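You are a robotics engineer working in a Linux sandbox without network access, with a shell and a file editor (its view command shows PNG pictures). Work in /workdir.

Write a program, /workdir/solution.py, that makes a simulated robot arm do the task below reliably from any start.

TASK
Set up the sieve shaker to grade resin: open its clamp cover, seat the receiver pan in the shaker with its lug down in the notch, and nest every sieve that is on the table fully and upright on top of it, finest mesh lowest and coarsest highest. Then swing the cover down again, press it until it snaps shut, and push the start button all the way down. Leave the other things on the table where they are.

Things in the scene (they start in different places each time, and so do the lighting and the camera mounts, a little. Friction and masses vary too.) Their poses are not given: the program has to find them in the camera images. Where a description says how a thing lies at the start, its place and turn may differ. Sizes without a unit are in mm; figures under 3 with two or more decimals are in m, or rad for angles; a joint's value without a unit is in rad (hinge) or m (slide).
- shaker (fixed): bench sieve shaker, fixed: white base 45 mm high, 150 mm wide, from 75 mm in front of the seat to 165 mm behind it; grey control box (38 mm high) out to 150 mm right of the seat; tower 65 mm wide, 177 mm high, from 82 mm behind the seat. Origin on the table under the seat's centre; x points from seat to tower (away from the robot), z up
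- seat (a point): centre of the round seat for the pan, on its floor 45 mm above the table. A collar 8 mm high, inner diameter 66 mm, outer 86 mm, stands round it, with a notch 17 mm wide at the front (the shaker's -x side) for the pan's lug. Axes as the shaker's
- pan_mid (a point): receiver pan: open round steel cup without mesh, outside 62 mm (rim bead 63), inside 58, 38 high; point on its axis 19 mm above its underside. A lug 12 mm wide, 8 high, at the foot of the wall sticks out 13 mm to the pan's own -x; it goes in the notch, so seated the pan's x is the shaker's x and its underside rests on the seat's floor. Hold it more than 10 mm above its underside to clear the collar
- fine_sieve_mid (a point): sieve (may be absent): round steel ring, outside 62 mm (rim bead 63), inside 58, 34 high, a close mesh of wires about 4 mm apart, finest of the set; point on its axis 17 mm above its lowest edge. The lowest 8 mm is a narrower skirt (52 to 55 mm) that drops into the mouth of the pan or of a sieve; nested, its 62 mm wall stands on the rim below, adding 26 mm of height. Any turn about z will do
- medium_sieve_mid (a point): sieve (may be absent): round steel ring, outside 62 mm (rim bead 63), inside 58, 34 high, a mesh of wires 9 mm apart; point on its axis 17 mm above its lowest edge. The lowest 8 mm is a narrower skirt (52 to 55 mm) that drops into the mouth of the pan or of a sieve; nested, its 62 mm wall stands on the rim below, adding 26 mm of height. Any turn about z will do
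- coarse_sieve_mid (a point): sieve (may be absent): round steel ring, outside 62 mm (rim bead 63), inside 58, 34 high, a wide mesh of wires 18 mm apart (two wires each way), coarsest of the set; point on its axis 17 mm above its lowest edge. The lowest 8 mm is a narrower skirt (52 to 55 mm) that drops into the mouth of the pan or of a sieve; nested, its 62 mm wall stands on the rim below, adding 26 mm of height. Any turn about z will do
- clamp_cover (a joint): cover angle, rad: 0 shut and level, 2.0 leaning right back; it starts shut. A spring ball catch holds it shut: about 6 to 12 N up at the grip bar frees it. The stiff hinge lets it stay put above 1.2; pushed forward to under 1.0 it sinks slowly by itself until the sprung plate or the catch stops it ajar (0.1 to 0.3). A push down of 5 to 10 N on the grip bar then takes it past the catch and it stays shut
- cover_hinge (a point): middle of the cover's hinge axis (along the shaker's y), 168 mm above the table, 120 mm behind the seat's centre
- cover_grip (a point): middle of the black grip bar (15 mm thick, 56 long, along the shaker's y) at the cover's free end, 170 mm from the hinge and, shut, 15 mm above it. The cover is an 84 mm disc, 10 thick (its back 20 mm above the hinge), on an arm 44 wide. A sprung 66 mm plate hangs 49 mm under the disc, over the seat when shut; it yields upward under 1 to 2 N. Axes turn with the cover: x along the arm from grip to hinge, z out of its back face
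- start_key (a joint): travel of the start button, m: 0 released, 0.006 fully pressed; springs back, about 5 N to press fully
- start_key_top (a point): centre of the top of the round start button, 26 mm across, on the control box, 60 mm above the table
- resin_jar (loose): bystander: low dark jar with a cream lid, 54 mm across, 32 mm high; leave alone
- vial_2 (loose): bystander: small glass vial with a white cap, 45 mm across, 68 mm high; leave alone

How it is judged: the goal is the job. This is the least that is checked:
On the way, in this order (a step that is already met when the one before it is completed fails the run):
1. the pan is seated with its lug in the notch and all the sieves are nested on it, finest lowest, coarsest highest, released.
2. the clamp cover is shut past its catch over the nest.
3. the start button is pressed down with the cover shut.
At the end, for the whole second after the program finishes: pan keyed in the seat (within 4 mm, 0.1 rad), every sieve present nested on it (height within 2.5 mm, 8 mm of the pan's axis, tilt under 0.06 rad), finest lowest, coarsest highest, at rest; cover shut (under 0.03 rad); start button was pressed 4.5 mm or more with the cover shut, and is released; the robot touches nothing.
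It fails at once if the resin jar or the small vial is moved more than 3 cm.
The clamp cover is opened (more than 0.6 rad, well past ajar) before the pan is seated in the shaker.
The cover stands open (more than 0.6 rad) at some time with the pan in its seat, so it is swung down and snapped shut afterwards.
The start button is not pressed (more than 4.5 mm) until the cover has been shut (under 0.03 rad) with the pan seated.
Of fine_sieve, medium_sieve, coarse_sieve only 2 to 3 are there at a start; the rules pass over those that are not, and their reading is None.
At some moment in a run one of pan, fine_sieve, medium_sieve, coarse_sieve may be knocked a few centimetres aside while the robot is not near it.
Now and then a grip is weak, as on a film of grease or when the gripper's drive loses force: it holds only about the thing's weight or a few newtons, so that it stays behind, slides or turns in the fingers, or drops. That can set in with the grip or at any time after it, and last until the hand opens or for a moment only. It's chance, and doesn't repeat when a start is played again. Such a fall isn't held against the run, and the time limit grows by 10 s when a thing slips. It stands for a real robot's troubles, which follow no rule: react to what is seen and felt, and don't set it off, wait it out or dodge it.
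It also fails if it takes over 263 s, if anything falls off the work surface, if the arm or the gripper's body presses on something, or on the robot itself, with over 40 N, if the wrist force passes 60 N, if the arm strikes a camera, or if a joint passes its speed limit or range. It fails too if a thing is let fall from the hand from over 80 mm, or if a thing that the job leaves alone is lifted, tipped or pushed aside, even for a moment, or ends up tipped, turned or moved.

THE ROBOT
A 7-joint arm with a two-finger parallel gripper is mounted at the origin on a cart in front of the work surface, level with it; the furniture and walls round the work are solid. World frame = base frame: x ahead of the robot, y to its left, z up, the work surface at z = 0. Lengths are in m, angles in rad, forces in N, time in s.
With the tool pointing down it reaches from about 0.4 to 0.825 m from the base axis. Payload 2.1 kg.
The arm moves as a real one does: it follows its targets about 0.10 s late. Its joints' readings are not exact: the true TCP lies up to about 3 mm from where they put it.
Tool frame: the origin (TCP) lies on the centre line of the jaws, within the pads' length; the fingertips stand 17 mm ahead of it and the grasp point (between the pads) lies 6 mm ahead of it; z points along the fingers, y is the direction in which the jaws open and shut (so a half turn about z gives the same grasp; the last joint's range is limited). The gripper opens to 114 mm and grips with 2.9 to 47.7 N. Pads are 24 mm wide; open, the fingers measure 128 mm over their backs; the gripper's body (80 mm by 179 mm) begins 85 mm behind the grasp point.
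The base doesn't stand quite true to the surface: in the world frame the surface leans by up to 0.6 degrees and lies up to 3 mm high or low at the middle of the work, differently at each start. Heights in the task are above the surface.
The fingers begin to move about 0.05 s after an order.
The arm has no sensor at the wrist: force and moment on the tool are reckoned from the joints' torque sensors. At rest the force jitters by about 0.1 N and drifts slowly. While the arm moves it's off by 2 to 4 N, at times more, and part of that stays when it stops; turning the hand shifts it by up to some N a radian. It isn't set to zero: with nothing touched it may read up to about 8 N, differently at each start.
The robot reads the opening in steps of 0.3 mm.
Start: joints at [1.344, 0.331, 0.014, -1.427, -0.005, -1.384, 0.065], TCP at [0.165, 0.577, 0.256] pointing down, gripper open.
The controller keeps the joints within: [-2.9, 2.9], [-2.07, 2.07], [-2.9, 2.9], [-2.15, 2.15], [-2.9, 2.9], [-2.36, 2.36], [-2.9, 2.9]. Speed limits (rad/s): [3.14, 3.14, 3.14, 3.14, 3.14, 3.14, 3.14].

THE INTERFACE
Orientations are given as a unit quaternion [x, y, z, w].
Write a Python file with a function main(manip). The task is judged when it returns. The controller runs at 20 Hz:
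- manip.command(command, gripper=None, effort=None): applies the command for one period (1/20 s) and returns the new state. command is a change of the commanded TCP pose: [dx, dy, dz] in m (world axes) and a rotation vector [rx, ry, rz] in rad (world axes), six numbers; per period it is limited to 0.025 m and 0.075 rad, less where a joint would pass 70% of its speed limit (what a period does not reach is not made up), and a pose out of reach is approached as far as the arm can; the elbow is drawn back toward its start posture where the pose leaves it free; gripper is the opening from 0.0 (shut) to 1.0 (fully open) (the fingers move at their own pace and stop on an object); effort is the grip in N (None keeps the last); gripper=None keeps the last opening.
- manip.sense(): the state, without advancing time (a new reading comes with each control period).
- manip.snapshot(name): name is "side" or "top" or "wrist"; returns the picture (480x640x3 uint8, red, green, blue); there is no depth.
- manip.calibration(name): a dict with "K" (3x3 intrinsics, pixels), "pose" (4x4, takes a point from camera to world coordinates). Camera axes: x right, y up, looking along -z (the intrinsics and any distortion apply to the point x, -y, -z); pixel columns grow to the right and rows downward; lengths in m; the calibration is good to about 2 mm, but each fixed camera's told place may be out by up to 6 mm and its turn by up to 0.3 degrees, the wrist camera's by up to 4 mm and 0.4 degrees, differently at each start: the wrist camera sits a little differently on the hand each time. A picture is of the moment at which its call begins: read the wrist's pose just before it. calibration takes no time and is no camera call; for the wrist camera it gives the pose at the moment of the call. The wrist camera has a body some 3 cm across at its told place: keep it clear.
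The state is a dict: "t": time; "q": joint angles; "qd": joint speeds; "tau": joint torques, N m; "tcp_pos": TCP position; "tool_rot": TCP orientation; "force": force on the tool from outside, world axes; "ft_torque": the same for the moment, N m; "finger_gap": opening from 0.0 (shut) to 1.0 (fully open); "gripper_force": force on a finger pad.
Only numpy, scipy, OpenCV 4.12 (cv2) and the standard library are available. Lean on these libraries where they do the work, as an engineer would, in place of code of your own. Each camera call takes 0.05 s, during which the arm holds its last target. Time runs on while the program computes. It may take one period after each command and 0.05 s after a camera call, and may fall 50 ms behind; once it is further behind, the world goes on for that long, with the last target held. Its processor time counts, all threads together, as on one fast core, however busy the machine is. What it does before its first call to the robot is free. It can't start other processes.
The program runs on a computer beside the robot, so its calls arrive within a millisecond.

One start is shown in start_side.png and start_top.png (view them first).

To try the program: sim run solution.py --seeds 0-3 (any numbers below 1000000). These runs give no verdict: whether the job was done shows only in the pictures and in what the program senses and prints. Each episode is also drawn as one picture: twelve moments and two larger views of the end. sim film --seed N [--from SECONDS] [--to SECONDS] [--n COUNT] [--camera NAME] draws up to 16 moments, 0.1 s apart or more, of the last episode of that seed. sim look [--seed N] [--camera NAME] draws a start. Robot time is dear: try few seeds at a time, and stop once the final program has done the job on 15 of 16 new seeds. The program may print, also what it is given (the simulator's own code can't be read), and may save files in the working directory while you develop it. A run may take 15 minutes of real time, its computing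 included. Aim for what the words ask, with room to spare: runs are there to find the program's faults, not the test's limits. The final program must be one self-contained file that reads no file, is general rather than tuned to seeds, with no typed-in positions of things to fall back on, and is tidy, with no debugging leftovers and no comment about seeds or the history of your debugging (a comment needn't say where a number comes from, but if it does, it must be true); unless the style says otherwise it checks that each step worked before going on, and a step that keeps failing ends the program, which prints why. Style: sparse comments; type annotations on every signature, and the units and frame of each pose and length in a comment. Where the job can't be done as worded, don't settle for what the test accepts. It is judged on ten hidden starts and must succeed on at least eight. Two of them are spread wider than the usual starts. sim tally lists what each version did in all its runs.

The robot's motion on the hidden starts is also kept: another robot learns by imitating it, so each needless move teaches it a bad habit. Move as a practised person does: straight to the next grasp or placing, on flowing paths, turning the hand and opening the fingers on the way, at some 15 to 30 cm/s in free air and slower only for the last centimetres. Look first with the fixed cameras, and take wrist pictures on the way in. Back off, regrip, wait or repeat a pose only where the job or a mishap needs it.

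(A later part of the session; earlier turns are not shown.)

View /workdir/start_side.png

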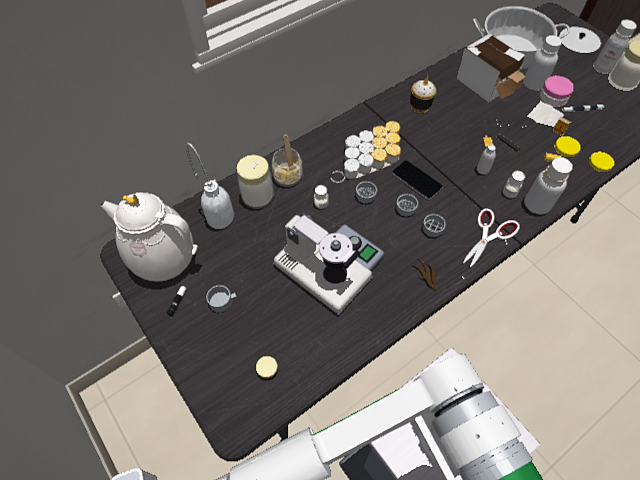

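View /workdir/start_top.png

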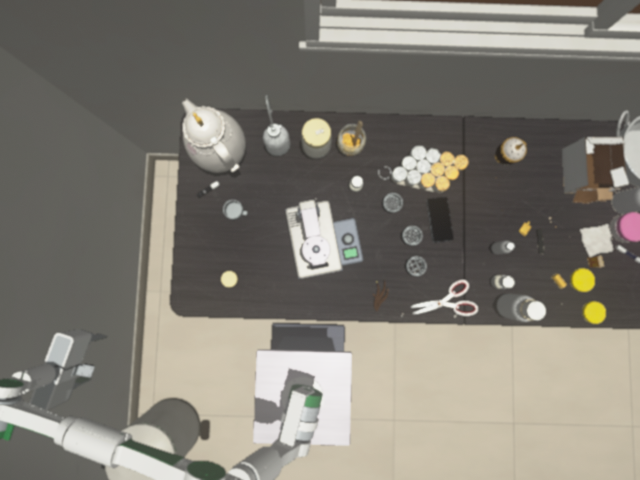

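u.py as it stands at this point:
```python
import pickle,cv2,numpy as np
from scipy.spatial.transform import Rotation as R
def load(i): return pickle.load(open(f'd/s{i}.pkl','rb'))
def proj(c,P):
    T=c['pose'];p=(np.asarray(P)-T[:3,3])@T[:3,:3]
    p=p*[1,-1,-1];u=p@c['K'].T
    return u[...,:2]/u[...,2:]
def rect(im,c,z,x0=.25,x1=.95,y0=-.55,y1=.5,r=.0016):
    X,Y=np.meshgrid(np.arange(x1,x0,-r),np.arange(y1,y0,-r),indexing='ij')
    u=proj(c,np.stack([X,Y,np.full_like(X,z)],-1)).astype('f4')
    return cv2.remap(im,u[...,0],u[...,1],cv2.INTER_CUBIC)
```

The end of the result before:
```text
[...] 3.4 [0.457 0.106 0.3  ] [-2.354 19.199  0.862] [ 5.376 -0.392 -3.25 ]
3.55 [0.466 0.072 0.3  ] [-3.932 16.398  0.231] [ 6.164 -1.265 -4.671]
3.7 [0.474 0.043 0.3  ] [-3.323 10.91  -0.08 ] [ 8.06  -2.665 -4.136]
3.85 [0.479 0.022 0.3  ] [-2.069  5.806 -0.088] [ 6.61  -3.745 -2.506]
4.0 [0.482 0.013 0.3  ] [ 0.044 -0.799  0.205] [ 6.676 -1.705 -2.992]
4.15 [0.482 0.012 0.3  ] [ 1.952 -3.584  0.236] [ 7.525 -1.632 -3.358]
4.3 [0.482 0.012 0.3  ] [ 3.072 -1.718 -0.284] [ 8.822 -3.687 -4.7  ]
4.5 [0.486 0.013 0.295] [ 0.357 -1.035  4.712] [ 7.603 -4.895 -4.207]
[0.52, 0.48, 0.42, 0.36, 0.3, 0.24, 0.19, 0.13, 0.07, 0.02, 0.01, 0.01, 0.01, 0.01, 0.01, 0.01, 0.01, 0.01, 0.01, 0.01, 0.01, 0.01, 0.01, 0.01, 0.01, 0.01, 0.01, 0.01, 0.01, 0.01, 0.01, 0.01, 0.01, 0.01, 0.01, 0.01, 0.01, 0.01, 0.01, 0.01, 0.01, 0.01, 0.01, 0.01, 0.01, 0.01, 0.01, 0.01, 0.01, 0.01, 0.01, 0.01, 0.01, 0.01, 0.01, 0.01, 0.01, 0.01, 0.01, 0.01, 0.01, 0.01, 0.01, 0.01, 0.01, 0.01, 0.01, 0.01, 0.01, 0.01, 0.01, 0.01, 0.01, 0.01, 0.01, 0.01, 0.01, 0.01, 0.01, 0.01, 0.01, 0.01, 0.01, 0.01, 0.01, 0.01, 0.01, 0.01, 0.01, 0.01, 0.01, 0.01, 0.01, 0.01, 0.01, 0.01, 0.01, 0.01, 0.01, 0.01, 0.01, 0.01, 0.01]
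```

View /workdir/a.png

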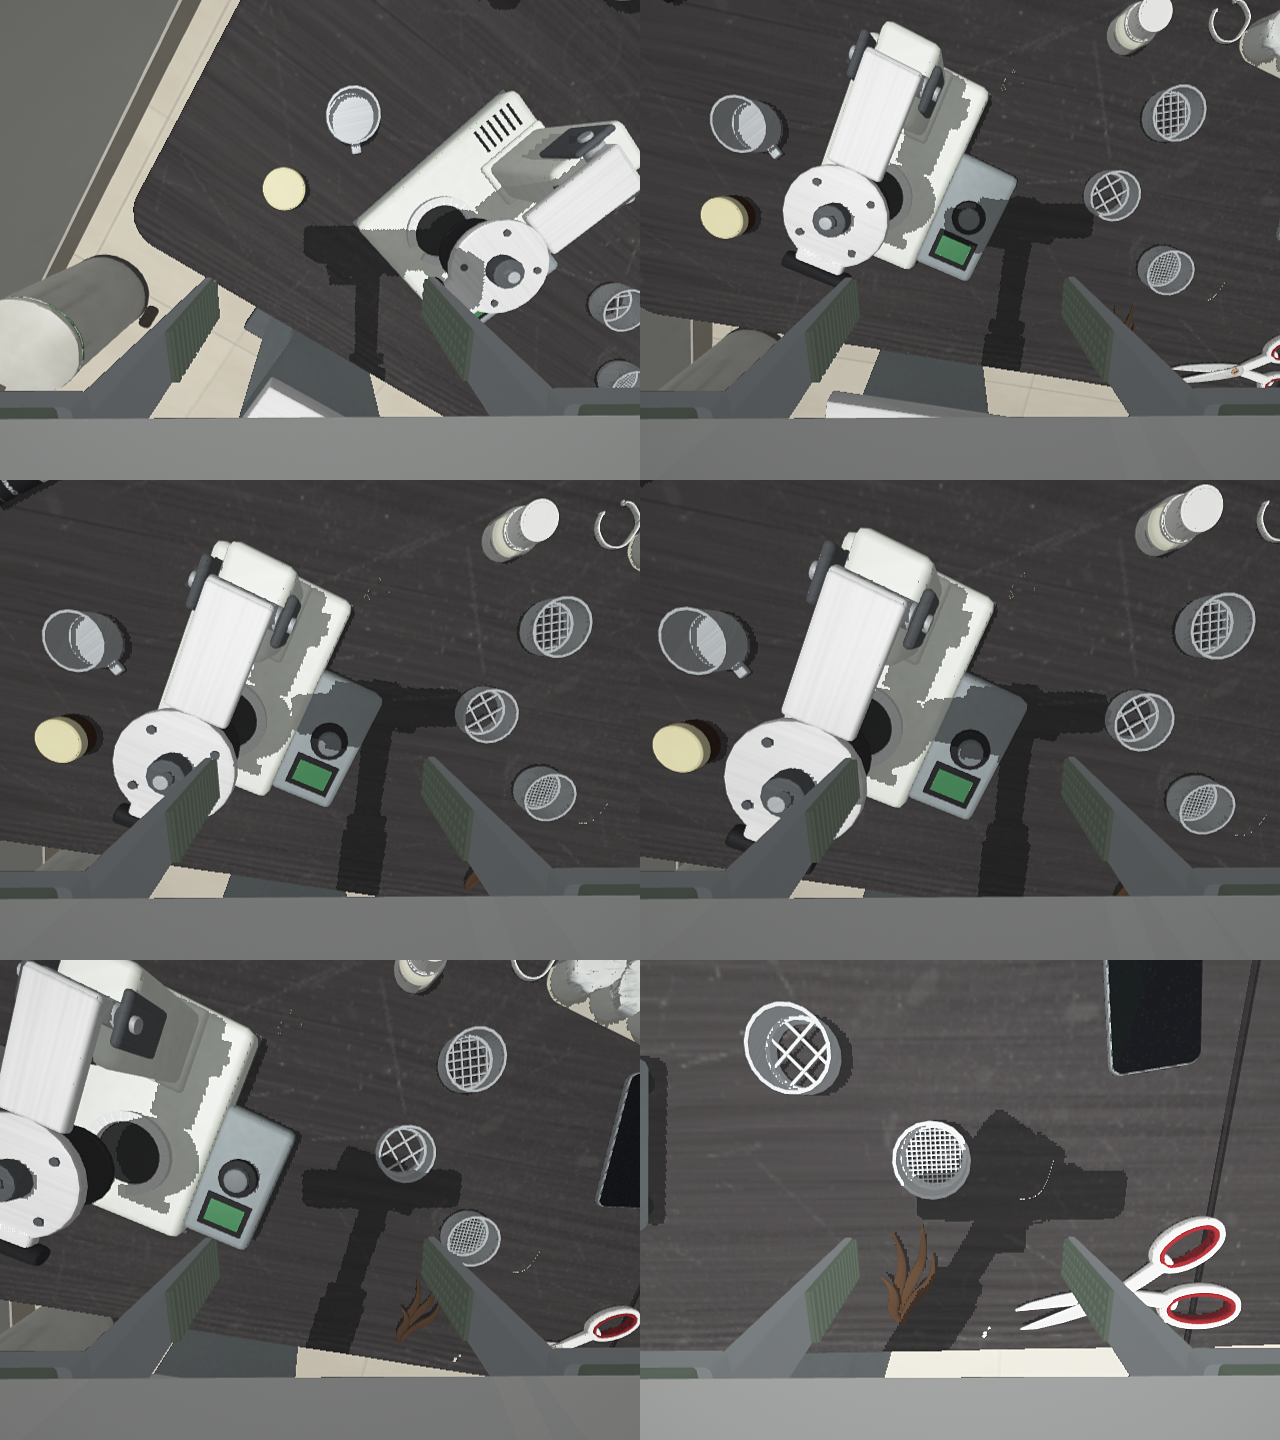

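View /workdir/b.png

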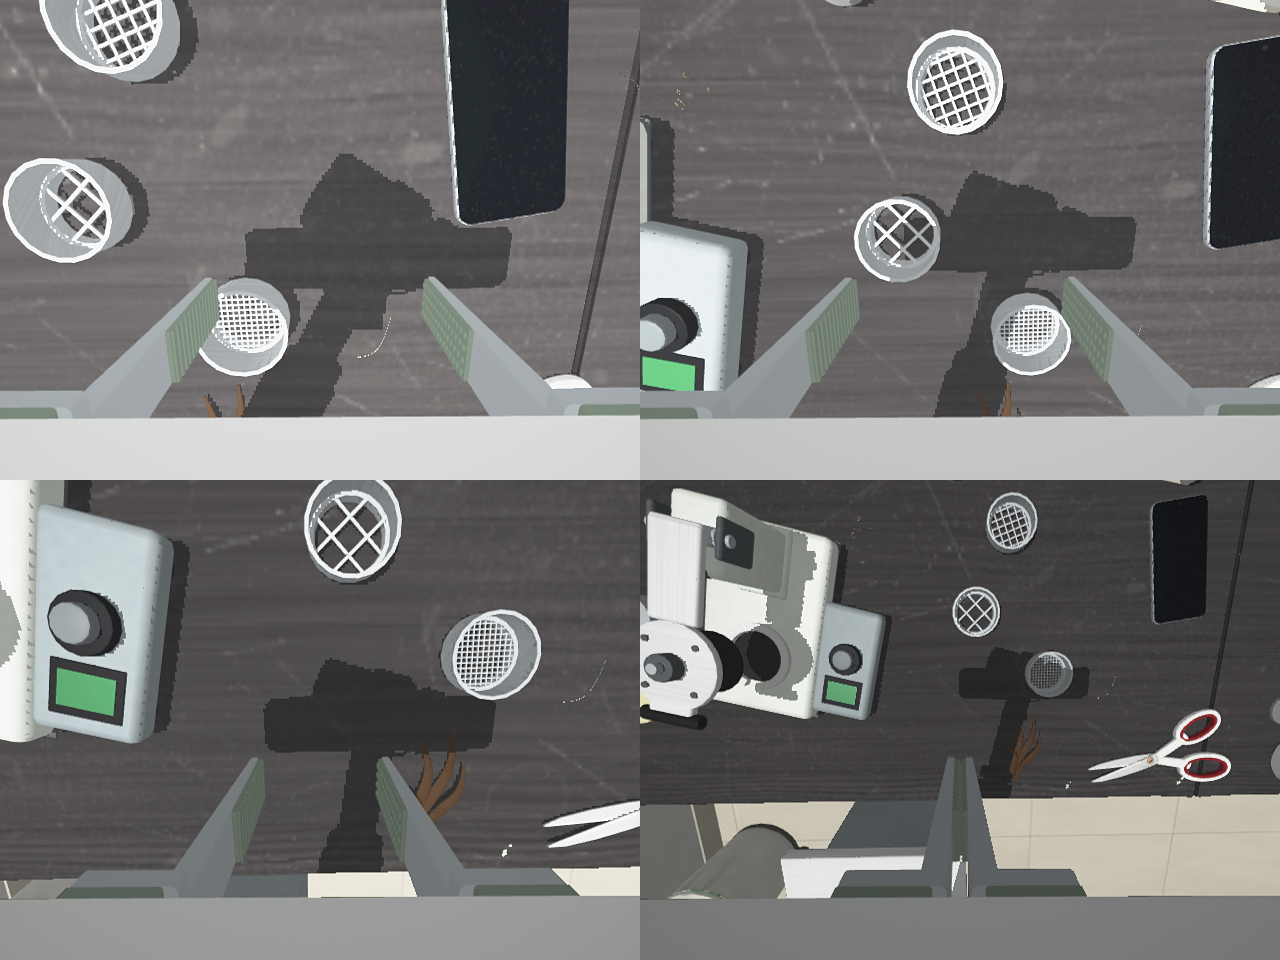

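```bash
cd /workdir; cat >> u.py <<'E'
def ray(c,u,z):
    v=np.linalg.inv(c['K'])@[u[0],u[1],1]*[1,-1,-1];v=c['pose'][:3,:3]@v;o=c['pose'][:3,3];return o+v*(z-o[2])/v[2]
def tri(obs):
    A=np.zeros((3,3));b=np.zeros(3)
    for c,u in obs:
        o=c['pose'][:3,3];v=ray(c,u,0)-o;v/=np.linalg.norm(v);M=np.eye(3)-np.outer(v,v);A+=M;b+=M@o
    return np.linalg.solve(A,b)
def srect(im,c,S,z,x0,x1,y0,y1,r=.0004):
    X,Y=np.meshgrid(np.arange(x1,x0,-r),np.arange(y1,y0,-r),indexing='ij')
    P=np.stack([X,Y,np.full_like(X,z)],-1)@R.from_euler('z',S[3]).as_matrix().T+S[:3]
    u=proj(c,P).astype('f4');o=cv2.remap(im,u[...,0],u[...,1],cv2.INTER_CUBIC)
    for x in np.arange(np.ceil(x0*50)/50,x1,.02):
        for y in np.arange(np.ceil(y0*50)/50,y1,.02): cv2.circle(o,(round((y1-y)/r),round((x1-x)/r)),1,(255,0,0),-1)
        cv2.putText(o,'%d'%round(x*1e3),(0,int((x1-x)/r)),0,.4,(255,255,0))
    for y in np.arange(np.ceil(y0*50)/50,y1,.02): cv2.putText(o,'%d'%round(y*1e3),(int((y1-y)/r),10),0,.4,(255,255,0))
    return o
np.set_printoptions(precision=4,suppress=True,linewidth=200)
E
python3 -c "
from u import *
log,P=pickle.load(open('d/ex.pkl','rb'))
C=[p[1] for p in P]
sc=[tri([(C[0],u0),(C[1],u1),(C[9],u9)]) for u0,u1,u9 in [((507,233),(177,182),(4,157)),((538,270),(230,204),(52,158)),((494,303),(213,250),(55,216))]]
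print(sc)
obs=[]
for i in (1,2,3,4,8,9):
    im=P[i][0].astype(int);m=((im[...,1]-im[...,0]>35)&(im[...,1]-im[...,2]>20)).astype('u1');n,l,st,ce=cv2.connectedComponentsWithStats(m);k=1+st[1:,4].argmax();obs.append((C[i],ce[k]))
print('disp',tri(obs))
cen=(sc[0]+sc[2])/2;print(cen)
S=np.array([cen[0],cen[1],0,-.2])
a=srect(*P[4][:2],S,.045,-.1,.19,-.17,.1);b=srect(*P[1][:2],S,.188,-.1,.19,-.1,.1)
cv2.imwrite('a.png',np.hstack([a,b])[...,::-1])
cv2.imwrite('b.png',np.vstack([np.hstack([load(i+j)['wrist'][0][260:430,60:580] for j in (0,1)]) for i in range(0,12,2)])[...,::-1])
for i in range(16):
    d=load(i);s=d['s'];T=np.eye(4);T[:3,:3]=R.from_quat(s['tool_rot']).as_matrix();T[:3,3]=s['tcp_pos'];X=np.linalg.inv(T)@d['wrist'][1]['pose'];print(X[:3,3],R.from_matrix(X[:3,:3]).as_euler('xyz'),s['tcp_pos'])
"
```

View /workdir/a.png

View /workdir/b.png

```text
[array([0.517 , 0.1285, 0.1961]), array([0.5108, 0.0859, 0.1966]), array([0.4651, 0.0951, 0.194 ])]
disp [0.4403 0.0098 0.0457]
[0.4911 0.1118 0.1951]
[ 0.075   0.0032 -0.163 ] [ 2.8864 -0.0003  1.5703] [0.1624 0.579  0.2554]
[ 0.075   0.0036 -0.1631] [ 2.8864 -0.0003  1.5707] [0.1617 0.579  0.2552]
[ 0.075   0.0036 -0.1631] [ 2.8864 -0.0001  1.5707] [0.1632 0.5789 0.2529]
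[ 0.075   0.0036 -0.163 ] [ 2.8863 -0.0002  1.5707] [0.1624 0.5773 0.2509]
[ 0.0749  0.0036 -0.163 ] [ 2.8863 -0.0003  1.5708] [0.1624 0.5774 0.251 ]
[ 0.0749  0.0034 -0.163 ] [ 2.8863 -0.0002  1.5704] [0.1607 0.5775 0.2534]
[ 0.0749  0.0034 -0.163 ] [ 2.8863 -0.0002  1.5705] [0.161  0.5792 0.2552]
[ 0.0749  0.0037 -0.163 ] [ 2.8863 -0.0001  1.5709] [0.1633 0.5769 0.2535]
[ 0.075   0.0037 -0.163 ] [ 2.8864 -0.0001  1.5708] [0.1621 0.5792 0.2529]
[ 0.075   0.0034 -0.163 ] [ 2.8863 -0.0003  1.5705] [0.1623 0.5791 0.2529]
[ 0.075   0.0034 -0.163 ] [ 2.8863 -0.0002  1.5705] [0.1606 0.5776 0.2534]
[ 0.075   0.0034 -0.163 ] [ 2.8863 -0.0004  1.5705] [0.1628 0.5787 0.2552]
[ 0.075   0.0034 -0.163 ] [ 2.8864 -0.0004  1.5705] [0.1642 0.5786 0.2529]
[ 0.075   0.0034 -0.163 ] [ 2.8863 -0.0003  1.5705] [0.161  0.5794 0.2527]
[ 0.0749  0.004  -0.163 ] [ 2.8862 -0.0004  1.5715] [0.1619 0.5774 0.2509]
[ 0.075   0.0036 -0.1631] [ 2.8864 -0.0001  1.5707] [0.1632 0.5789 0.2529]
```

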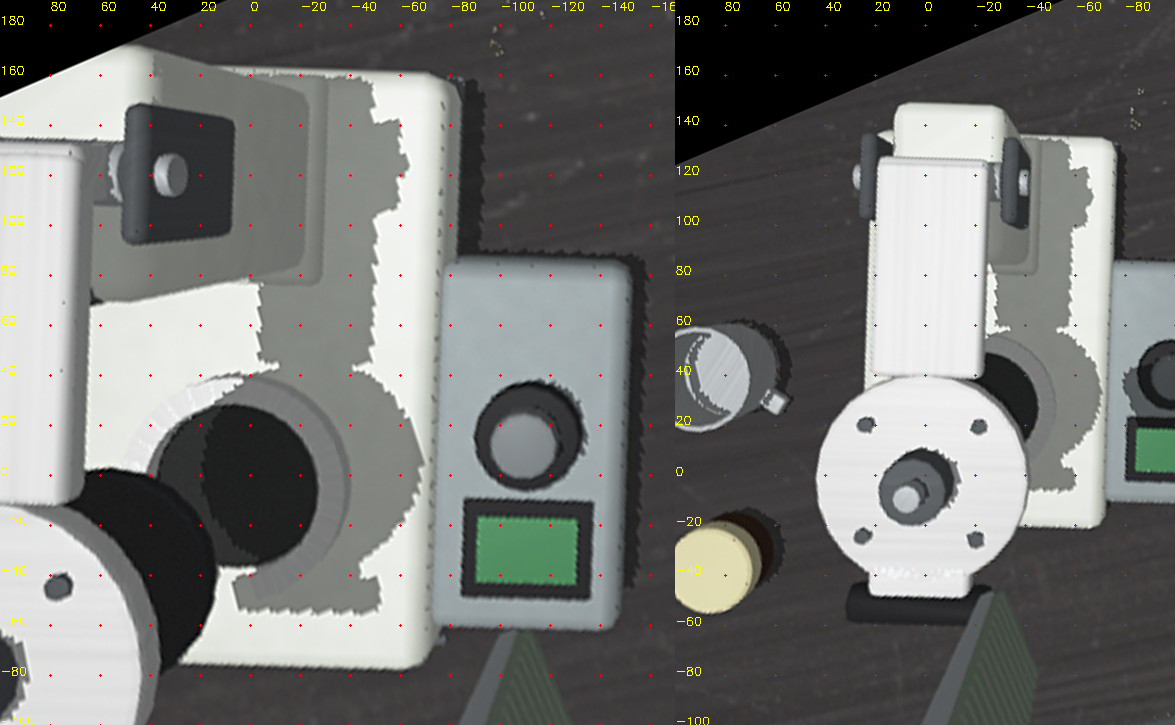

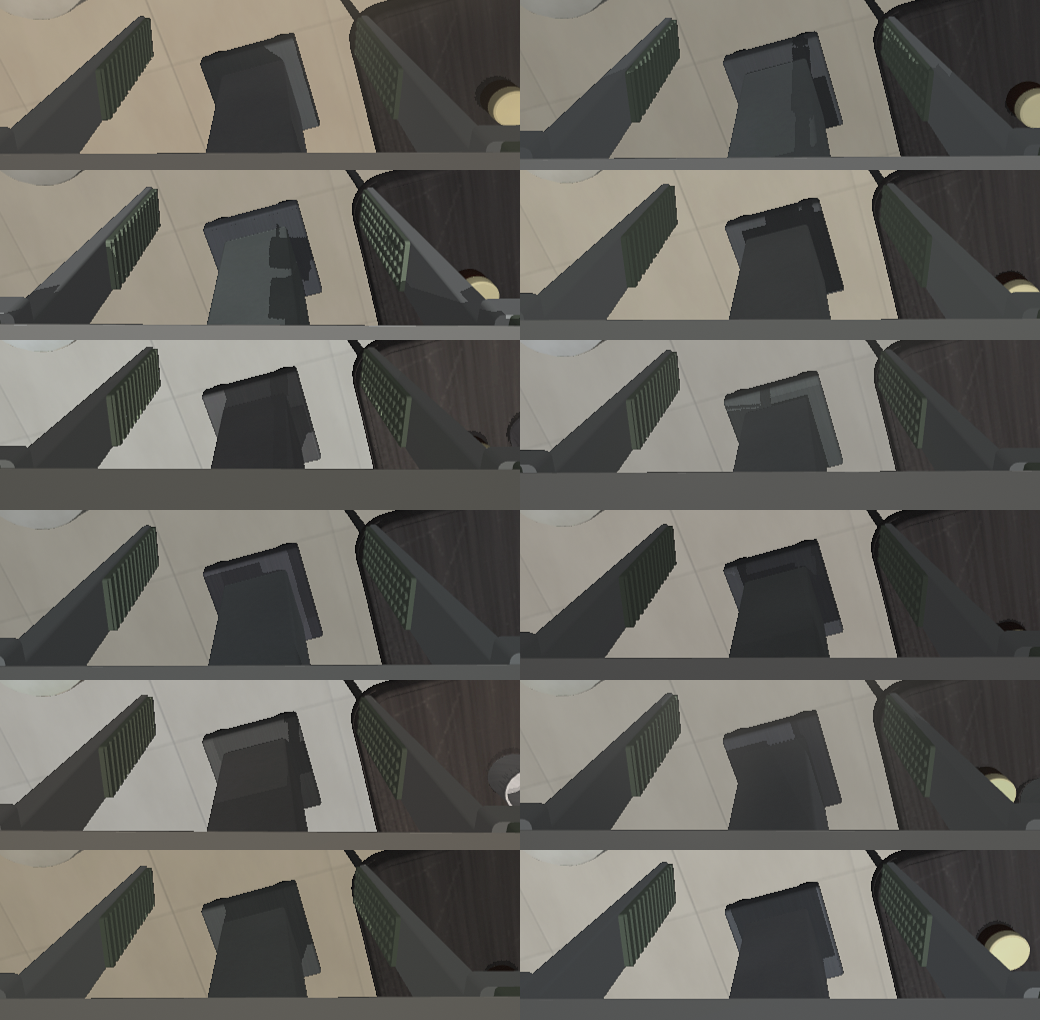

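```bash
cd /workdir; cat > t1.py <<'E'
from u import *
from scipy import ndimage as ni
import time
r=.002
def L(im): return np.log(im.astype('f4').mean(2)+12)
def circ(I,rad,n=16):
    out=[]
    for a in np.arange(n)*2*np.pi/n:
        M=np.float32([[1,0,rad/r*np.cos(a)],[0,1,rad/r*np.sin(a)]]);out.append(cv2.warpAffine(I,M,I.shape[::-1],flags=cv2.INTER_LINEAR|cv2.WARP_INVERSE_MAP,borderMode=cv2.BORDER_REPLICATE))
    return np.array(out)
crops=[]
for i in range(16):
    d=load(i);t=time.time()
    T=rect(L(d['top'][0]),d['top'][1],.03,.25,.85,-.55,.55,r);S=rect(L(d['side'][0]),d['side'][1],.035,.25,.85,-.55,.55,r)
    a=np.sort(circ(T,.028)-circ(T,.041),0)[2:8].mean(0)
    b=np.sort(circ(S,.030)-np.maximum(circ(S,.0245),circ(S,.0355)),0)[2:10].mean(0)
    b2=ni.maximum_filter(b,13)
    sc=np.minimum(a,9)
    pk=np.argwhere((sc==ni.maximum_filter(sc,25))&(sc>.12))
    pk=sorted(pk,key=lambda p:-b2[tuple(p)])[:7]
    print(i,' '.join('(%.2f %.2f| %.2f %.2f)'%(.85-p[0]*r,.55-p[1]*r,a[tuple(p)],b2[tuple(p)]) for p in pk),round(time.time()-t,2))
    row=[]
    for p in pk[:4]:
        x,y=.85-p[0]*r,.55-p[1]*r
        for n in('top','side'): row.append(cv2.resize(rect(*d[n],.034,x-.055,x+.055,y-.055,y+.055,.001),(110,110)))
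    crops.append(np.hstack(row+[np.zeros((110,110,3),'u1')]*(8-len(row))))
cv2.imwrite('a.png',np.hstack([np.vstack(crops[:8]),np.vstack(crops[8:])])[...,::-1])
E
python3 t1.py
```

View /workdir/a.png

```text
0 (0.51 0.27| 0.57 0.52) (0.44 -0.14| 0.69 0.39) (0.59 -0.21| 0.62 0.37) (0.50 -0.32| 0.53 0.16) (0.83 -0.02| 0.14 -0.00) (0.42 0.31| 0.56 -0.00) (0.78 0.36| 0.15 -0.01) 0.39
1 (0.66 -0.22| 0.67 0.29) (0.55 -0.18| 0.71 0.29) (0.46 -0.28| 0.71 0.20) (0.55 0.29| 0.71 0.12) (0.65 0.10| 0.16 -0.01) (0.62 0.03| 0.13 -0.01) (0.43 0.30| 0.54 -0.01) 0.19
2 (0.57 0.33| 0.61 0.40) (0.64 -0.32| 0.64 0.26) (0.46 -0.36| 0.56 0.20) (0.55 -0.26| 0.63 0.14) (0.68 0.12| 0.14 -0.00) (0.38 0.29| 0.60 -0.01) (0.64 0.06| 0.24 -0.01) 0.29
3 (0.53 0.25| 0.66 0.56) (0.47 -0.21| 0.76 0.36) (0.49 -0.36| 0.57 0.20) (0.61 0.06| 0.16 -0.01) (0.84 0.11| 0.15 -0.01) (0.85 -0.15| 0.16 -0.02) (0.75 -0.32| 0.17 -0.02) 0.26
4 (0.42 -0.15| 0.79 0.67) (0.46 0.29| 0.70 0.55) (0.47 -0.38| 0.70 0.48) (0.65 -0.30| 0.60 0.29) (0.38 0.29| 0.55 -0.00) (0.54 0.02| 0.21 -0.00) (0.84 0.11| 0.19 -0.01) 0.5
5 (0.69 -0.17| 0.66 0.38) (0.50 -0.31| 0.61 0.37) (0.54 0.25| 0.69 0.12) (0.84 0.11| 0.20 -0.01) (0.52 -0.09| 0.15 -0.01) (0.84 -0.02| 0.17 -0.01) (0.74 -0.31| 0.13 -0.01) 0.22
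6 (0.54 0.38| 0.59 0.47) (0.45 -0.37| 0.60 0.46) (0.61 -0.23| 0.65 0.41) (0.56 -0.36| 0.54 0.27) (0.75 0.49| 0.12 -0.00) (0.73 0.03| 0.21 -0.00) (0.74 0.09| 0.18 -0.01) 0.22
7 (0.58 0.29| 0.60 0.64) (0.67 -0.26| 0.62 0.42) (0.57 -0.37| 0.57 0.39) (0.41 -0.17| 0.74 0.33) (0.67 0.08| 0.26 0.00) (0.69 0.14| 0.21 -0.00) (0.85 0.11| 0.16 -0.01) 0.3
8 (0.52 -0.31| 0.74 0.44) (0.46 -0.20| 0.81 0.41) (0.44 0.31| 0.74 0.16) (0.62 -0.05| 0.16 -0.00) (0.51 0.00| 0.18 -0.01) (0.38 0.23| 0.51 -0.01) (0.71 0.09| 0.18 -0.01) 0.68
9 (0.40 -0.35| 0.61 0.48) (0.58 -0.17| 0.69 0.37) (0.46 0.26| 0.63 0.22) (0.69 0.09| 0.22 -0.00) (0.38 0.31| 0.54 -0.01) (0.49 0.17| 0.13 -0.01) (0.71 0.15| 0.20 -0.01) 0.21
10 (0.58 0.40| 0.46 0.31) (0.44 -0.17| 0.71 0.30) (0.53 -0.34| 0.60 0.09) (0.84 0.11| 0.15 -0.01) (0.63 0.04| 0.14 -0.01) (0.42 0.25| 0.51 -0.01) (0.38 -0.51| 0.43 -0.02) 0.5
11 (0.44 -0.24| 0.83 0.61) (0.42 -0.44| 0.73 0.56) (0.65 0.27| 0.72 0.53) (0.65 -0.29| 0.74 0.23) (0.85 -0.14| 0.15 -0.00) (0.61 0.08| 0.35 -0.00) (0.52 0.02| 0.16 -0.00) 0.35
12 (0.54 -0.26| 0.71 0.02) (0.33 0.31| 0.56 -0.01) (0.29 -0.40| 0.12 -0.01) (0.79 -0.51| 0.13 -0.02) (0.75 -0.30| 0.17 -0.02) (0.50 -0.02| 0.13 -0.02) (0.68 -0.21| 0.23 -0.02) 0.36
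13 (0.51 0.25| 0.68 0.42) (0.58 -0.18| 0.70 0.40) (0.51 -0.26| 0.70 0.19) (0.76 0.49| 0.14 -0.00) (0.38 0.29| 0.46 -0.01) (0.62 -0.03| 0.13 -0.01) (0.31 -0.53| 0.17 -0.01) 0.31
14 (0.42 0.29| 0.66 0.48) (0.50 -0.34| 0.62 0.29) (0.50 -0.19| 0.69 0.18) (0.74 0.49| 0.13 -0.00) (0.74 0.15| 0.21 -0.00) (0.84 0.12| 0.17 -0.01) (0.73 0.08| 0.18 -0.01) 0.22
15 (0.45 -0.36| 0.63 0.52) (0.54 0.28| 0.61 0.51) (0.56 -0.34| 0.58 0.50) (0.47 -0.16| 0.67 0.25) (0.75 0.49| 0.15 -0.00) (0.52 0.05| 0.18 -0.00) (0.70 0.02| 0.21 -0.01) 0.34
```

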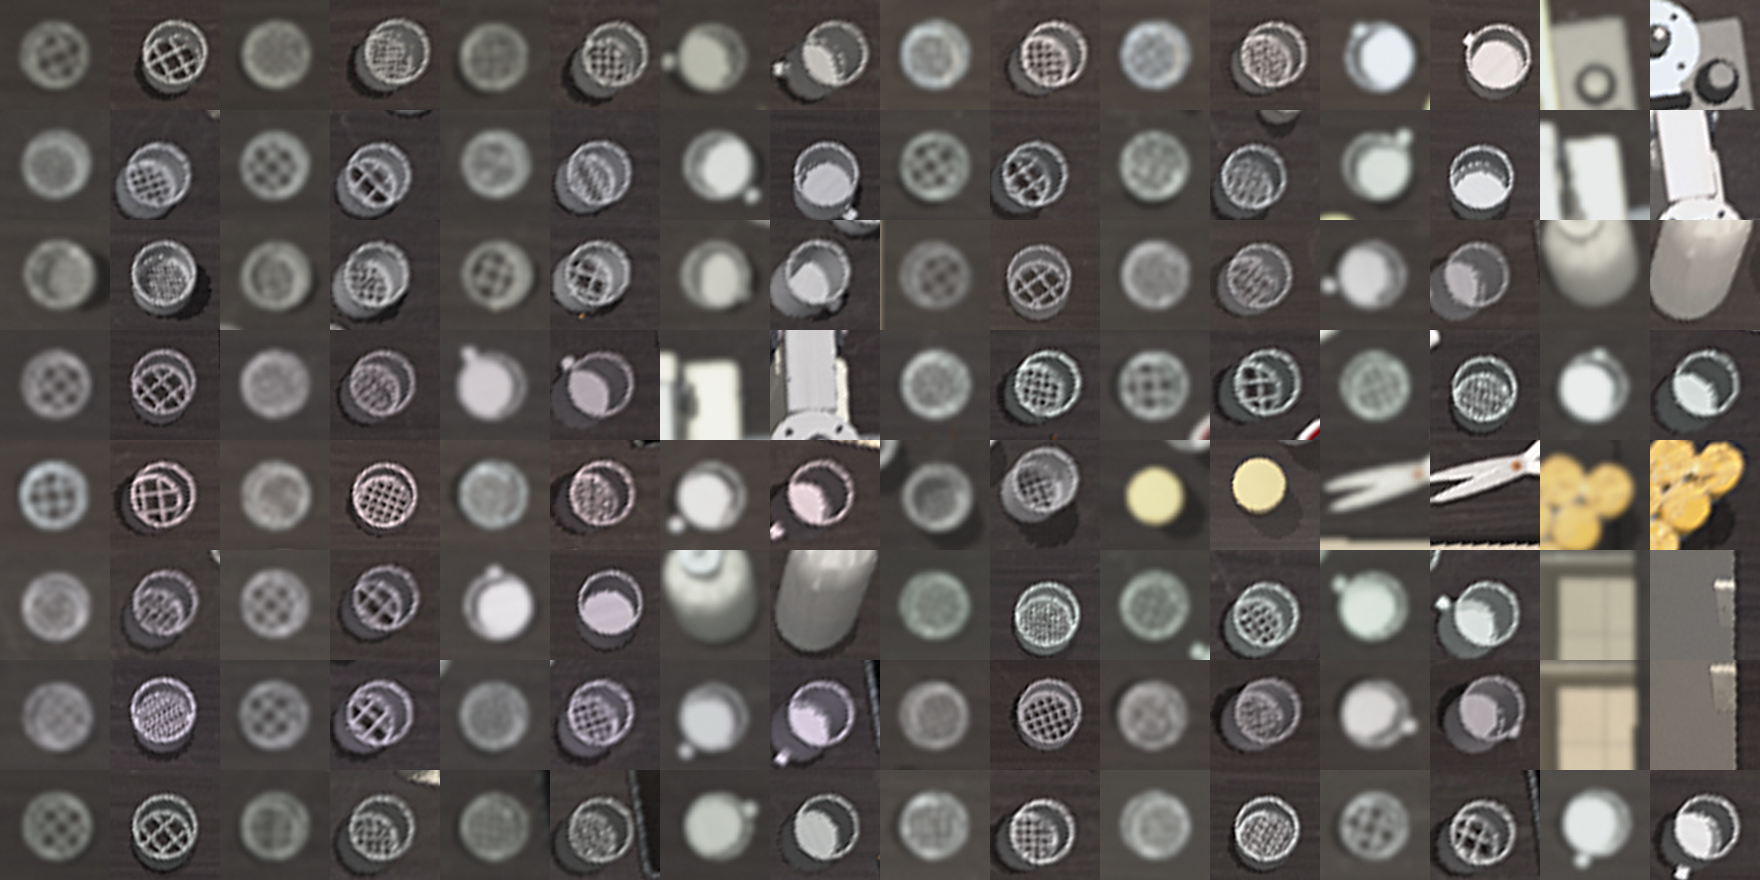

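```bash
cd /workdir; cat > vis.py <<'E'
"""Set up the sieve shaker: open the cover, stack pan and sieves, shut the cover, press start.

Lengths are in m, angles in rad and forces in N throughout. Frames:
  world   the robot's base frame
  shaker  origin on the table under the seat, x toward the tower, z up
  ring    origin in the middle of a pan's or sieve's underside, z along its axis
  tool    origin at the TCP, z along the fingers, y along the jaws, the camera on the +x side
A hand pose is [x, y, z, yaw, tilt] in the world: the TCP, the heading of the tool's x (not wrapped),
and the lean of the fingers from straight down toward that heading.
"""
from __future__ import annotations

from collections import deque
from dataclasses import dataclass
from typing import Any, Callable, Iterator, Sequence

import cv2
import numpy as np
from scipy import ndimage
from scipy.optimize import least_squares, linear_sum_assignment
from scipy.spatial.transform import Rotation

cv2.setNumThreads(1)
Array = np.ndarray

KINDS = ("pan", "fine", "medium", "coarse")  # in stacking order
PITCH = {"fine": 0.004, "medium": 0.009, "coarse": 0.018}  # m between wires
PAN_HEIGHT, SIEVE_HEIGHT, SKIRT = 0.038, 0.034, 0.008  # m, ring frame
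RIM_IN, RIM_OUT, WALL = 0.029, 0.0315, 0.031  # radii, m, ring frame

SEAT = np.array([0.0, 0.0, 0.045])  # m, shaker frame
HINGE = np.array([0.120, 0.0, 0.168])  # m, shaker frame
BAR = np.array([-0.050, 0.0, 0.183])  # m, shaker frame, cover shut
DISPLAY = np.array([-0.028, -0.111, 0.039])  # m, shaker frame
BUTTON = np.array([0.014, -0.111, 0.060])  # m, shaker frame
COVER_BACK = 0.188  # m, shaker frame, cover shut

JAW_SPAN = 0.114  # m between the pads, fully open
TIP = 0.017  # fingertips, m along the tool's z
UP = np.array([0.0, 0.0, 1.0])


class Failure(Exception):
    """A step cannot be completed."""


def wrap(angle: float) -> float:
    return (angle + np.pi) % (2 * np.pi) - np.pi


def heading(angle: float | Array) -> Array:
    """Level unit vectors at these angles from x."""
    return np.stack([np.cos(angle), np.sin(angle), np.zeros_like(angle, float)], -1)


def frame(origin: Sequence[float], rotation: Rotation = Rotation.identity()) -> Array:
    """4x4 transform with this origin (m) and rotation in its parent frame."""
    matrix = np.eye(4)
    matrix[:3, :3], matrix[:3, 3] = rotation.as_matrix(), origin
    return matrix


def level(place: Sequence[float]) -> Array:
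    """4x4 transform of [x, y, z, yaw] (m, rad, in the parent frame)."""
    return frame(place[:3], Rotation.from_rotvec(UP * place[3]))


def apply(transform: Array, points: Array) -> Array:
    return np.asarray(points) @ transform[:3, :3].T + transform[:3, 3]


def swung(angle: float) -> Array:
    """Takes points of the shut cover to those of the cover opened by angle (m, shaker frame)."""
    return frame(HINGE, Rotation.from_rotvec([0.0, angle, 0.0])) @ frame(-HINGE)


def height_of(kind: str) -> float:
    return PAN_HEIGHT if kind == "pan" else SIEVE_HEIGHT


# ---------------------------------------------------------------- pictures

class View:
    """One picture with its calibration; the hand is masked out of wrist pictures."""

    def __init__(self, image: Array, calibration: dict, state: dict | None = None) -> None:
        self.image = image
        self.K = np.asarray(calibration["K"])
        self.pose = np.asarray(calibration["pose"])  # camera to world, m
        self.eye = self.pose[:3, 3]
        self.shade = np.log(cv2.cvtColor(image, cv2.COLOR_RGB2GRAY).astype(np.float32) + 12)
        if state is not None:
            self.tool = frame(state["tcp_pos"], Rotation.from_quat(state["tool_rot"]))  # tool to world, m
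            self.mask_hand(state["finger_gap"] * JAW_SPAN)

    def mask_hand(self, gap: float) -> None:
        mask = np.zeros(self.shade.shape, np.uint8)
        for side in (-1, 1):
            finger = [[x, side * (gap / 2 + y), z] for x in (-0.012, 0.012)  # m, tool frame
                      for y, z in ((0, TIP), (0.007, TIP), (0, -0.07), (0.018, -0.07))]
            pixels = self.project(apply(self.tool, finger)).astype(np.int32)
            cv2.fillConvexPoly(mask, cv2.convexHull(pixels), 1)
        mask[400:] = 1
        self.shade[cv2.dilate(mask, np.ones((15, 15), np.uint8)) > 0] = np.nan

    def project(self, points: Array) -> Array:
        """Pixels of world points (m)."""
        pixels = ((points - self.eye) @ self.pose[:3, :3] * [1, -1, -1]) @ self.K.T
        return pixels[..., :2] / np.maximum(pixels[..., 2:], 1e-3)

    def at_pixels(self, pixels: Array, image: Array | None = None) -> Array:
        """Log brightness (or another image) at pixels; NaN where hidden or out of the picture."""
        image = self.shade if image is None else image
        grid = pixels.reshape(len(pixels), -1, 2).astype(np.float32)
        values = cv2.remap(image, grid, None, cv2.INTER_LINEAR, borderValue=np.nan if image.ndim == 2 else 0)
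        return values.reshape(pixels.shape[:-1] + image.shape[2:])

    def at(self, points: Array, image: Array | None = None) -> Array:
        return self.at_pixels(self.project(points), image)

    def scale(self, point: Array) -> float:
        """m per pixel at a world point (m)."""
        return float(np.linalg.norm(point - self.eye) / self.K[0, 0])

    def crossing(self, points: Array, z: float) -> Array:
        """Where the sight lines through world points (m) cross the height z (m, world)."""
        return self.eye + (points - self.eye) * (z - self.eye[2]) / (points[..., 2:] - self.eye[2])


def grid_about(centre: Sequence[float], half: Sequence[float], step: float) -> Array:
    """Level grid of points about centre, reaching half[0] in x and half[1] in y (m, centre's frame)."""
    x, y = (np.arange(-round(h / step), round(h / step) + 1) * step for h in half)
    return np.asarray(centre) + np.stack(np.meshgrid(x, y, [0.0], indexing="ij"), -1)[:, :, 0]


def mean_seen(values: Array, axis: int = -1, share: float = 0.4) -> Array:
    """Mean that passes over NaN; it is drawn toward zero where less than share of the values are seen."""
    seen = np.isfinite(values).sum(axis)
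    return np.nansum(values, axis) / np.maximum(seen, share * values.shape[axis])


# An outline is rows of [x, y, z, nx, ny, nz] in a thing's frame (m): edge points, and level normals
# that point to the edge's darker side.

def circle(centre: Sequence[float], radius: float, count: int, dark_inside: bool = False) -> Array:
    normals = heading(np.linspace(0, 2 * np.pi, count, endpoint=False))
    return np.hstack([centre + radius * normals, -normals if dark_inside else normals])


def line(start: Sequence[float], end: Sequence[float], z: float, count: int) -> Array:
    """Edge from start to end (x, y in m) at height z, dark on its right."""
    points = np.linspace([*start, z], [*end, z], count)
    normal = np.cross(points[-1] - points[0], UP)
    return np.hstack([points, np.tile(normal / np.linalg.norm(normal), (count, 1))])


BASE_OUTLINE = np.vstack([
    line((0.155, 0.075), (-0.065, 0.075), 0.035, 24), line((-0.075, 0.065), (-0.075, -0.065), 0.030, 14),
    line((0.100, -0.075), (0.155, -0.075), 0.035, 8), line((0.165, 0.040), (0.165, 0.068), 0.040, 4),
    line((-0.055, -0.150), (0.080, -0.150), 0.033, 14), line((-0.061, -0.090), (-0.061, -0.142), 0.025, 6)])
COVER_OUTLINE = np.vstack(
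    [circle((0, 0, COVER_BACK), 0.042, 48)[np.r_[5:20, 29:44]],
     line((0.115, 0.022), (0.050, 0.022), COVER_BACK - 0.001, 12),
     line((0.050, -0.022), (0.115, -0.022), COVER_BACK - 0.001, 12)]
    + [circle((x, y, COVER_BACK + 0.001), 0.0033, 10, True) for x in (-0.0226, 0.0226) for y in (-0.0226, 0.0226)])
BUTTON_OUTLINE = circle(BUTTON, 0.013, 32)


def seat_outline(view: View, shaker: Array) -> Array:
    """The dark floor's edge: the collar's top on the camera's side, its foot on the far side."""
    outline = circle(SEAT, 0.033, 72, True)[np.r_[0:31, 42:72]]
    eye = apply(np.linalg.inv(level(shaker)), view.eye)
    outline[((eye - outline[:, :3]) * outline[:, 3:]).sum(1) < 0, 2] += 0.008
    return outline


def ring_outline(view: View, ring: Array, kind: str, standing: bool) -> Array:
    """Both edges of the rim and, on the dark table, the wall's foot; ring is its 4x4 world pose (m)."""
    top = (0, 0, height_of(kind))
    parts = [circle(top, RIM_OUT, 60), circle(top, RIM_IN, 60, True)]
    if standing:
        foot = circle((0, 0, 0 if kind == "pan" else SKIRT), WALL, 30)
        eye = apply(np.linalg.inv(ring), view.eye)
        parts.append(foot[((eye - foot[:, :3]) * foot[:, 3:]).sum(1) > 0.1 * eye[2]])
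    return np.vstack(parts)


def in_picture(view: View, outline: Array, pose: Array) -> tuple[Array, Array]:
    """Pixels and unit pixel normals of an outline at a 4x4 world pose (m)."""
    points, normals = outline[:, :3], outline[:, 3:]
    pixels = view.project(apply(pose, points))
    along = view.project(apply(pose, points + 1e-4 * np.cross(UP, normals))) - pixels
    outward = view.project(apply(pose, points + 1e-4 * normals)) - pixels
    across = along[:, ::-1] * [1, -1] / (np.linalg.norm(along, axis=1, keepdims=True) + 1e-12)
    return pixels, across * np.sign((across * outward).sum(1, keepdims=True))


def edge_support(view: View, pixels: Array, normals: Array, width: float) -> Array:
    """From -1 to 1: how well the picture darkens across the edge points (their last axis but one)."""
    contrast = view.at_pixels(pixels - width * normals) - view.at_pixels(pixels + width * normals)
    return mean_seen(np.tanh(contrast / 0.2))


def seek_outline(view: View, outline: Array, pose: Array, reach: float) -> Array:
    """The level world shift (m), up to reach, that lays an outline at a 4x4 world pose on the picture."""
    pixels, normals = in_picture(view, outline, pose)
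    centre = apply(pose, outline[:, :3].mean(0))
    shifts = grid_about(np.zeros(3), (reach, reach), max(reach / 14, 1.5 * view.scale(centre))).reshape(-1, 3)
    moved = view.project(centre + shifts) - view.project(centre)
    return shifts[edge_support(view, pixels + moved[:, None], normals, 2.0).argmax()]


def fit_outline(view: View, outline: Array, place: Callable[[Array], Array], start: Array, spread: Sequence[float],
                windows: Sequence[float] = (5, 3, 2)) -> tuple[Array, float]:
    """Fit the parameters of place (which gives a 4x4 world pose, m) to the edges in the picture.

    spread is how far each is trusted to lie from start, windows the search widths in pixels.
    Returns them and the share of the outline in view that was found."""
    spread, offset, share = np.asarray(spread), np.zeros(len(start)), 0.0
    for window in windows:
        pixels, normals = in_picture(view, outline, place(start + offset * spread))
        steps = np.arange(-window - 1, window + 1.1, 0.25)
        profile = view.at_pixels(pixels[:, None] + steps[:, None] * normals[:, None])
        seen = np.isfinite(profile).all(1)
        drop = np.nan_to_num(profile[:, :-8] - profile[:, 8:])
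        steps = steps[4:-4]
        best = (drop * np.exp(-0.5 * (steps / window) ** 2)).argmax(1)
        strength = drop[np.arange(len(best)), best]
        found = seen & (strength > 0.06)
        if found.sum() < 10:
            return start, 0.0
        bright = np.exp(profile[found])
        weight = np.maximum(bright[:, 2:-6] - bright[:, 6:-2], 0) ** 2 * (np.abs(steps - steps[best[found], None]) <= 1)
        along = (weight @ steps + 1e-6 * steps[best[found]]) / (weight.sum(1) + 1e-6)
        edges, points, normals = pixels[found] + along[:, None] * normals[found], outline[found, :3], normals[found]
        trust = np.minimum(strength[found] / 0.25, 1.0)

        def misses(x: Array) -> Array:
            return ((view.project(apply(place(start + x * spread), points)) - edges) * normals).sum(1)

        offset = least_squares(lambda x: np.r_[trust * misses(x), 0.5 * x], offset, loss="cauchy",
                               f_scale=0.3 * window, max_nfev=6).x
        share = float((np.abs(misses(offset)) < 1.2).sum() / max(seen.sum(), 0.4 * len(outline)))
    return start + offset * spread, share


# ---------------------------------------------------------------- finding the shaker

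def find_display(view: View) -> Array:
    """World position (m) of the shaker's green display."""
    step = 0.002
    points = grid_about((0.55, 0.0, DISPLAY[2]), (0.3, 0.45), step)
    red, green, blue = np.moveaxis(view.at(points, view.image).astype(float) + 8, -1, 0)
    greenness = np.clip(green / np.maximum(red, blue) - 1.1, 0, 0.2)
    density = ndimage.uniform_filter(greenness, 13)
    if density.max() < 0.04:
        raise Failure("the shaker is not in view")
    near = np.linalg.norm(points - points.reshape(-1, 3)[density.argmax()], axis=-1) < 0.04
    return np.average(points[near], axis=0, weights=greenness[near])


def find_shaker(top: View, side: View) -> Array:
    """The shaker's [x, y, z, yaw] in the world (m, rad), from the fixed cameras."""
    display = find_display(top)

    def turned(yaw: float) -> Array:
        return np.r_[display - apply(level([0, 0, 0, yaw]), DISPLAY), yaw]

    def support(place: Array) -> float:
        return float(edge_support(top, *in_picture(top, BASE_OUTLINE, level(place)), 2.5))

    start = max(map(turned, np.arange(-1.0, 1.0, 0.03)), key=support)
    shaker, share = fit_outline(top, BASE_OUTLINE, level, start, (0.005, 0.005, 0.0001, 0.05))
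    if share < 0.4:
        raise Failure("the shaker's outline does not fit the top picture")
    disagreement = find_display(side) - display
    if np.linalg.norm(disagreement) < 0.04:
        shaker[:3] += disagreement / 2
    return shaker


def refine(view: View, outline: Array, shaker: Array, reach: float, spread: Sequence[float]) -> Array | None:
    """The shaker's [x, y, z, yaw] in the world (m, rad) as one of its parts shows it; None if not found."""
    start = shaker + np.r_[seek_outline(view, outline, level(shaker), reach), 0.0]
    fitted, share = fit_outline(view, outline, level, start, spread)
    return fitted if share > 0.5 else None


# ---------------------------------------------------------------- finding pan and sieves

def spot_rings(view: View, centre: Array, half: Sequence[float], step: float, least: float) -> list[Array]:
    """World positions (m) of the undersides of what look like rings standing on the dark table, best first."""
    margin = round(0.045 / step)
    points = grid_about(centre, np.add(half, margin * step), step)
    rim, foot = view.at(points + 0.035 * UP), view.at(points + 0.006 * UP)
    outside = RIM_OUT + np.clip(3 * view.scale(centre), 0.004, 0.009)

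    def shifted(image: Array, by: Array) -> Array:
        matrix = np.float32([[1, 0, by[1] / step + margin], [0, 1, by[0] / step + margin]])
        size = (image.shape[1] - 2 * margin, image.shape[0] - 2 * margin)
        return cv2.warpAffine(image, matrix, size, flags=cv2.INTER_LINEAR | cv2.WARP_INVERSE_MAP)

    contrast = [np.fmax(shifted(rim, 0.0298 * way) - shifted(rim, outside * way),
                        shifted(foot, 0.028 * way) - shifted(foot, outside * way))
                for way in heading(np.linspace(0, 2 * np.pi, 20, endpoint=False))]
    score = mean_seen(np.tanh(np.array(contrast) / 0.4), 0, 0.7)
    peaks = (score == ndimage.maximum_filter(score, round(0.07 / step))) & (score > least)
    spots = points[margin:-margin, margin:-margin][peaks][np.argsort(-score[peaks])]
    print('   ',np.sort(score[peaks])[::-1].round(2), [int(is_steel(view, s)) for s in spots])#DBG
    return [spot for spot in spots if is_steel(view, spot)]


def is_steel(view: View, spot: Array) -> bool:
    colour = view.at(grid_about(spot + 0.025 * UP, (0.015, 0.015), 0.003), view.image).mean((0, 1))
    return bool(colour[2] > 0.83 * colour[:2].mean())


def fit_standing(view: View, spot: Array, kind: str, z_spread: float) -> tuple[Array, float]:
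    """World position (m) of the underside of an upright ring near spot, and the share of its outline found."""
    return fit_outline(view, ring_outline(view, frame(spot), kind, True), frame, spot, (0.005, 0.005, z_spread))


def mesh_evidence(view: View, ring: Array) -> dict:
    """How strongly the inside of a ring at a 4x4 world pose (m) shows each kind's pattern."""
    step = 0.001
    local = grid_about(SKIRT * UP, (0.024, 0.024), step)
    points = apply(ring, local)
    mouth = apply(ring, 0.036 * UP)
    shade = view.at(points)
    seen = (np.isfinite(shade) & (np.linalg.norm(local[..., :2], axis=-1) < 0.023)
            & (np.linalg.norm(view.crossing(points, mouth[2]) - mouth, axis=-1) < 0.026))
    if seen.sum() < 300:
        return {}
    shade = np.where(seen, shade, 0.0)
    trend = ndimage.gaussian_filter(shade, 9) / (ndimage.gaussian_filter(seen * 1.0, 9) + 1e-9)
    spectrum = np.abs(np.fft.fft2((shade - trend) * seen, (128, 128))) / seen.sum()
    ways = heading(np.linspace(0, np.pi, 60, endpoint=False))[:, :2].T
    evidence = {}
    for kind, pitch in PITCH.items():
        wave = np.max([ndimage.map_coordinates(spectrum, ways * 128 * step / (pitch * f), order=1, mode="grid-wrap")
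                       for f in (0.95, 1.0, 1.05)], 0)
        evidence[kind] = round(float(np.minimum(wave[:30], wave[30:]).max()),3)
    evidence['rough']=round(float(np.median(np.abs(shade-ndimage.median_filter(shade,9))[seen])),3)
    evidence['lum']=round(float(np.percentile(shade[seen],70)-np.nanmedian(view.at(apply(ring,circle((0,0,.02),.06,30)[:,:3])))),2)
    evidence['n']=int(seen.sum())
    return evidence
E
cat > t2.py <<'E'
from u import load,pickle
from vis import *
import time
np.set_printoptions(precision=3,suppress=True,linewidth=200)
for i in range(16):
    d=load(i);t=time.time();top,side=View(*d['top']),View(*d['side'])
    S=find_shaker(top,side);t1=time.time()
    print(i,S,find_display(side)-find_display(top))
    sp=spot_rings(top,np.array([.54,0,0]),(.26,.56),.003,.6);t2=time.time()
    for s in sp:
        a=spot_rings(side,s,(.024,.024),.0015,.4)
        if not a: print('  no side',s);continue
        p,sh=fit_standing(side,a[0],'fine',1e-4)
        print('  ',s,apply(np.linalg.inv(level(S)),(s+p)/2)[:2],round(sh,2),mesh_evidence(side,frame(p)),mesh_evidence(top,frame(s)))
    print('t',t1-t,t2-t1,time.time()-t2)
E
python3 t2.py | sed "s/'//g"
```

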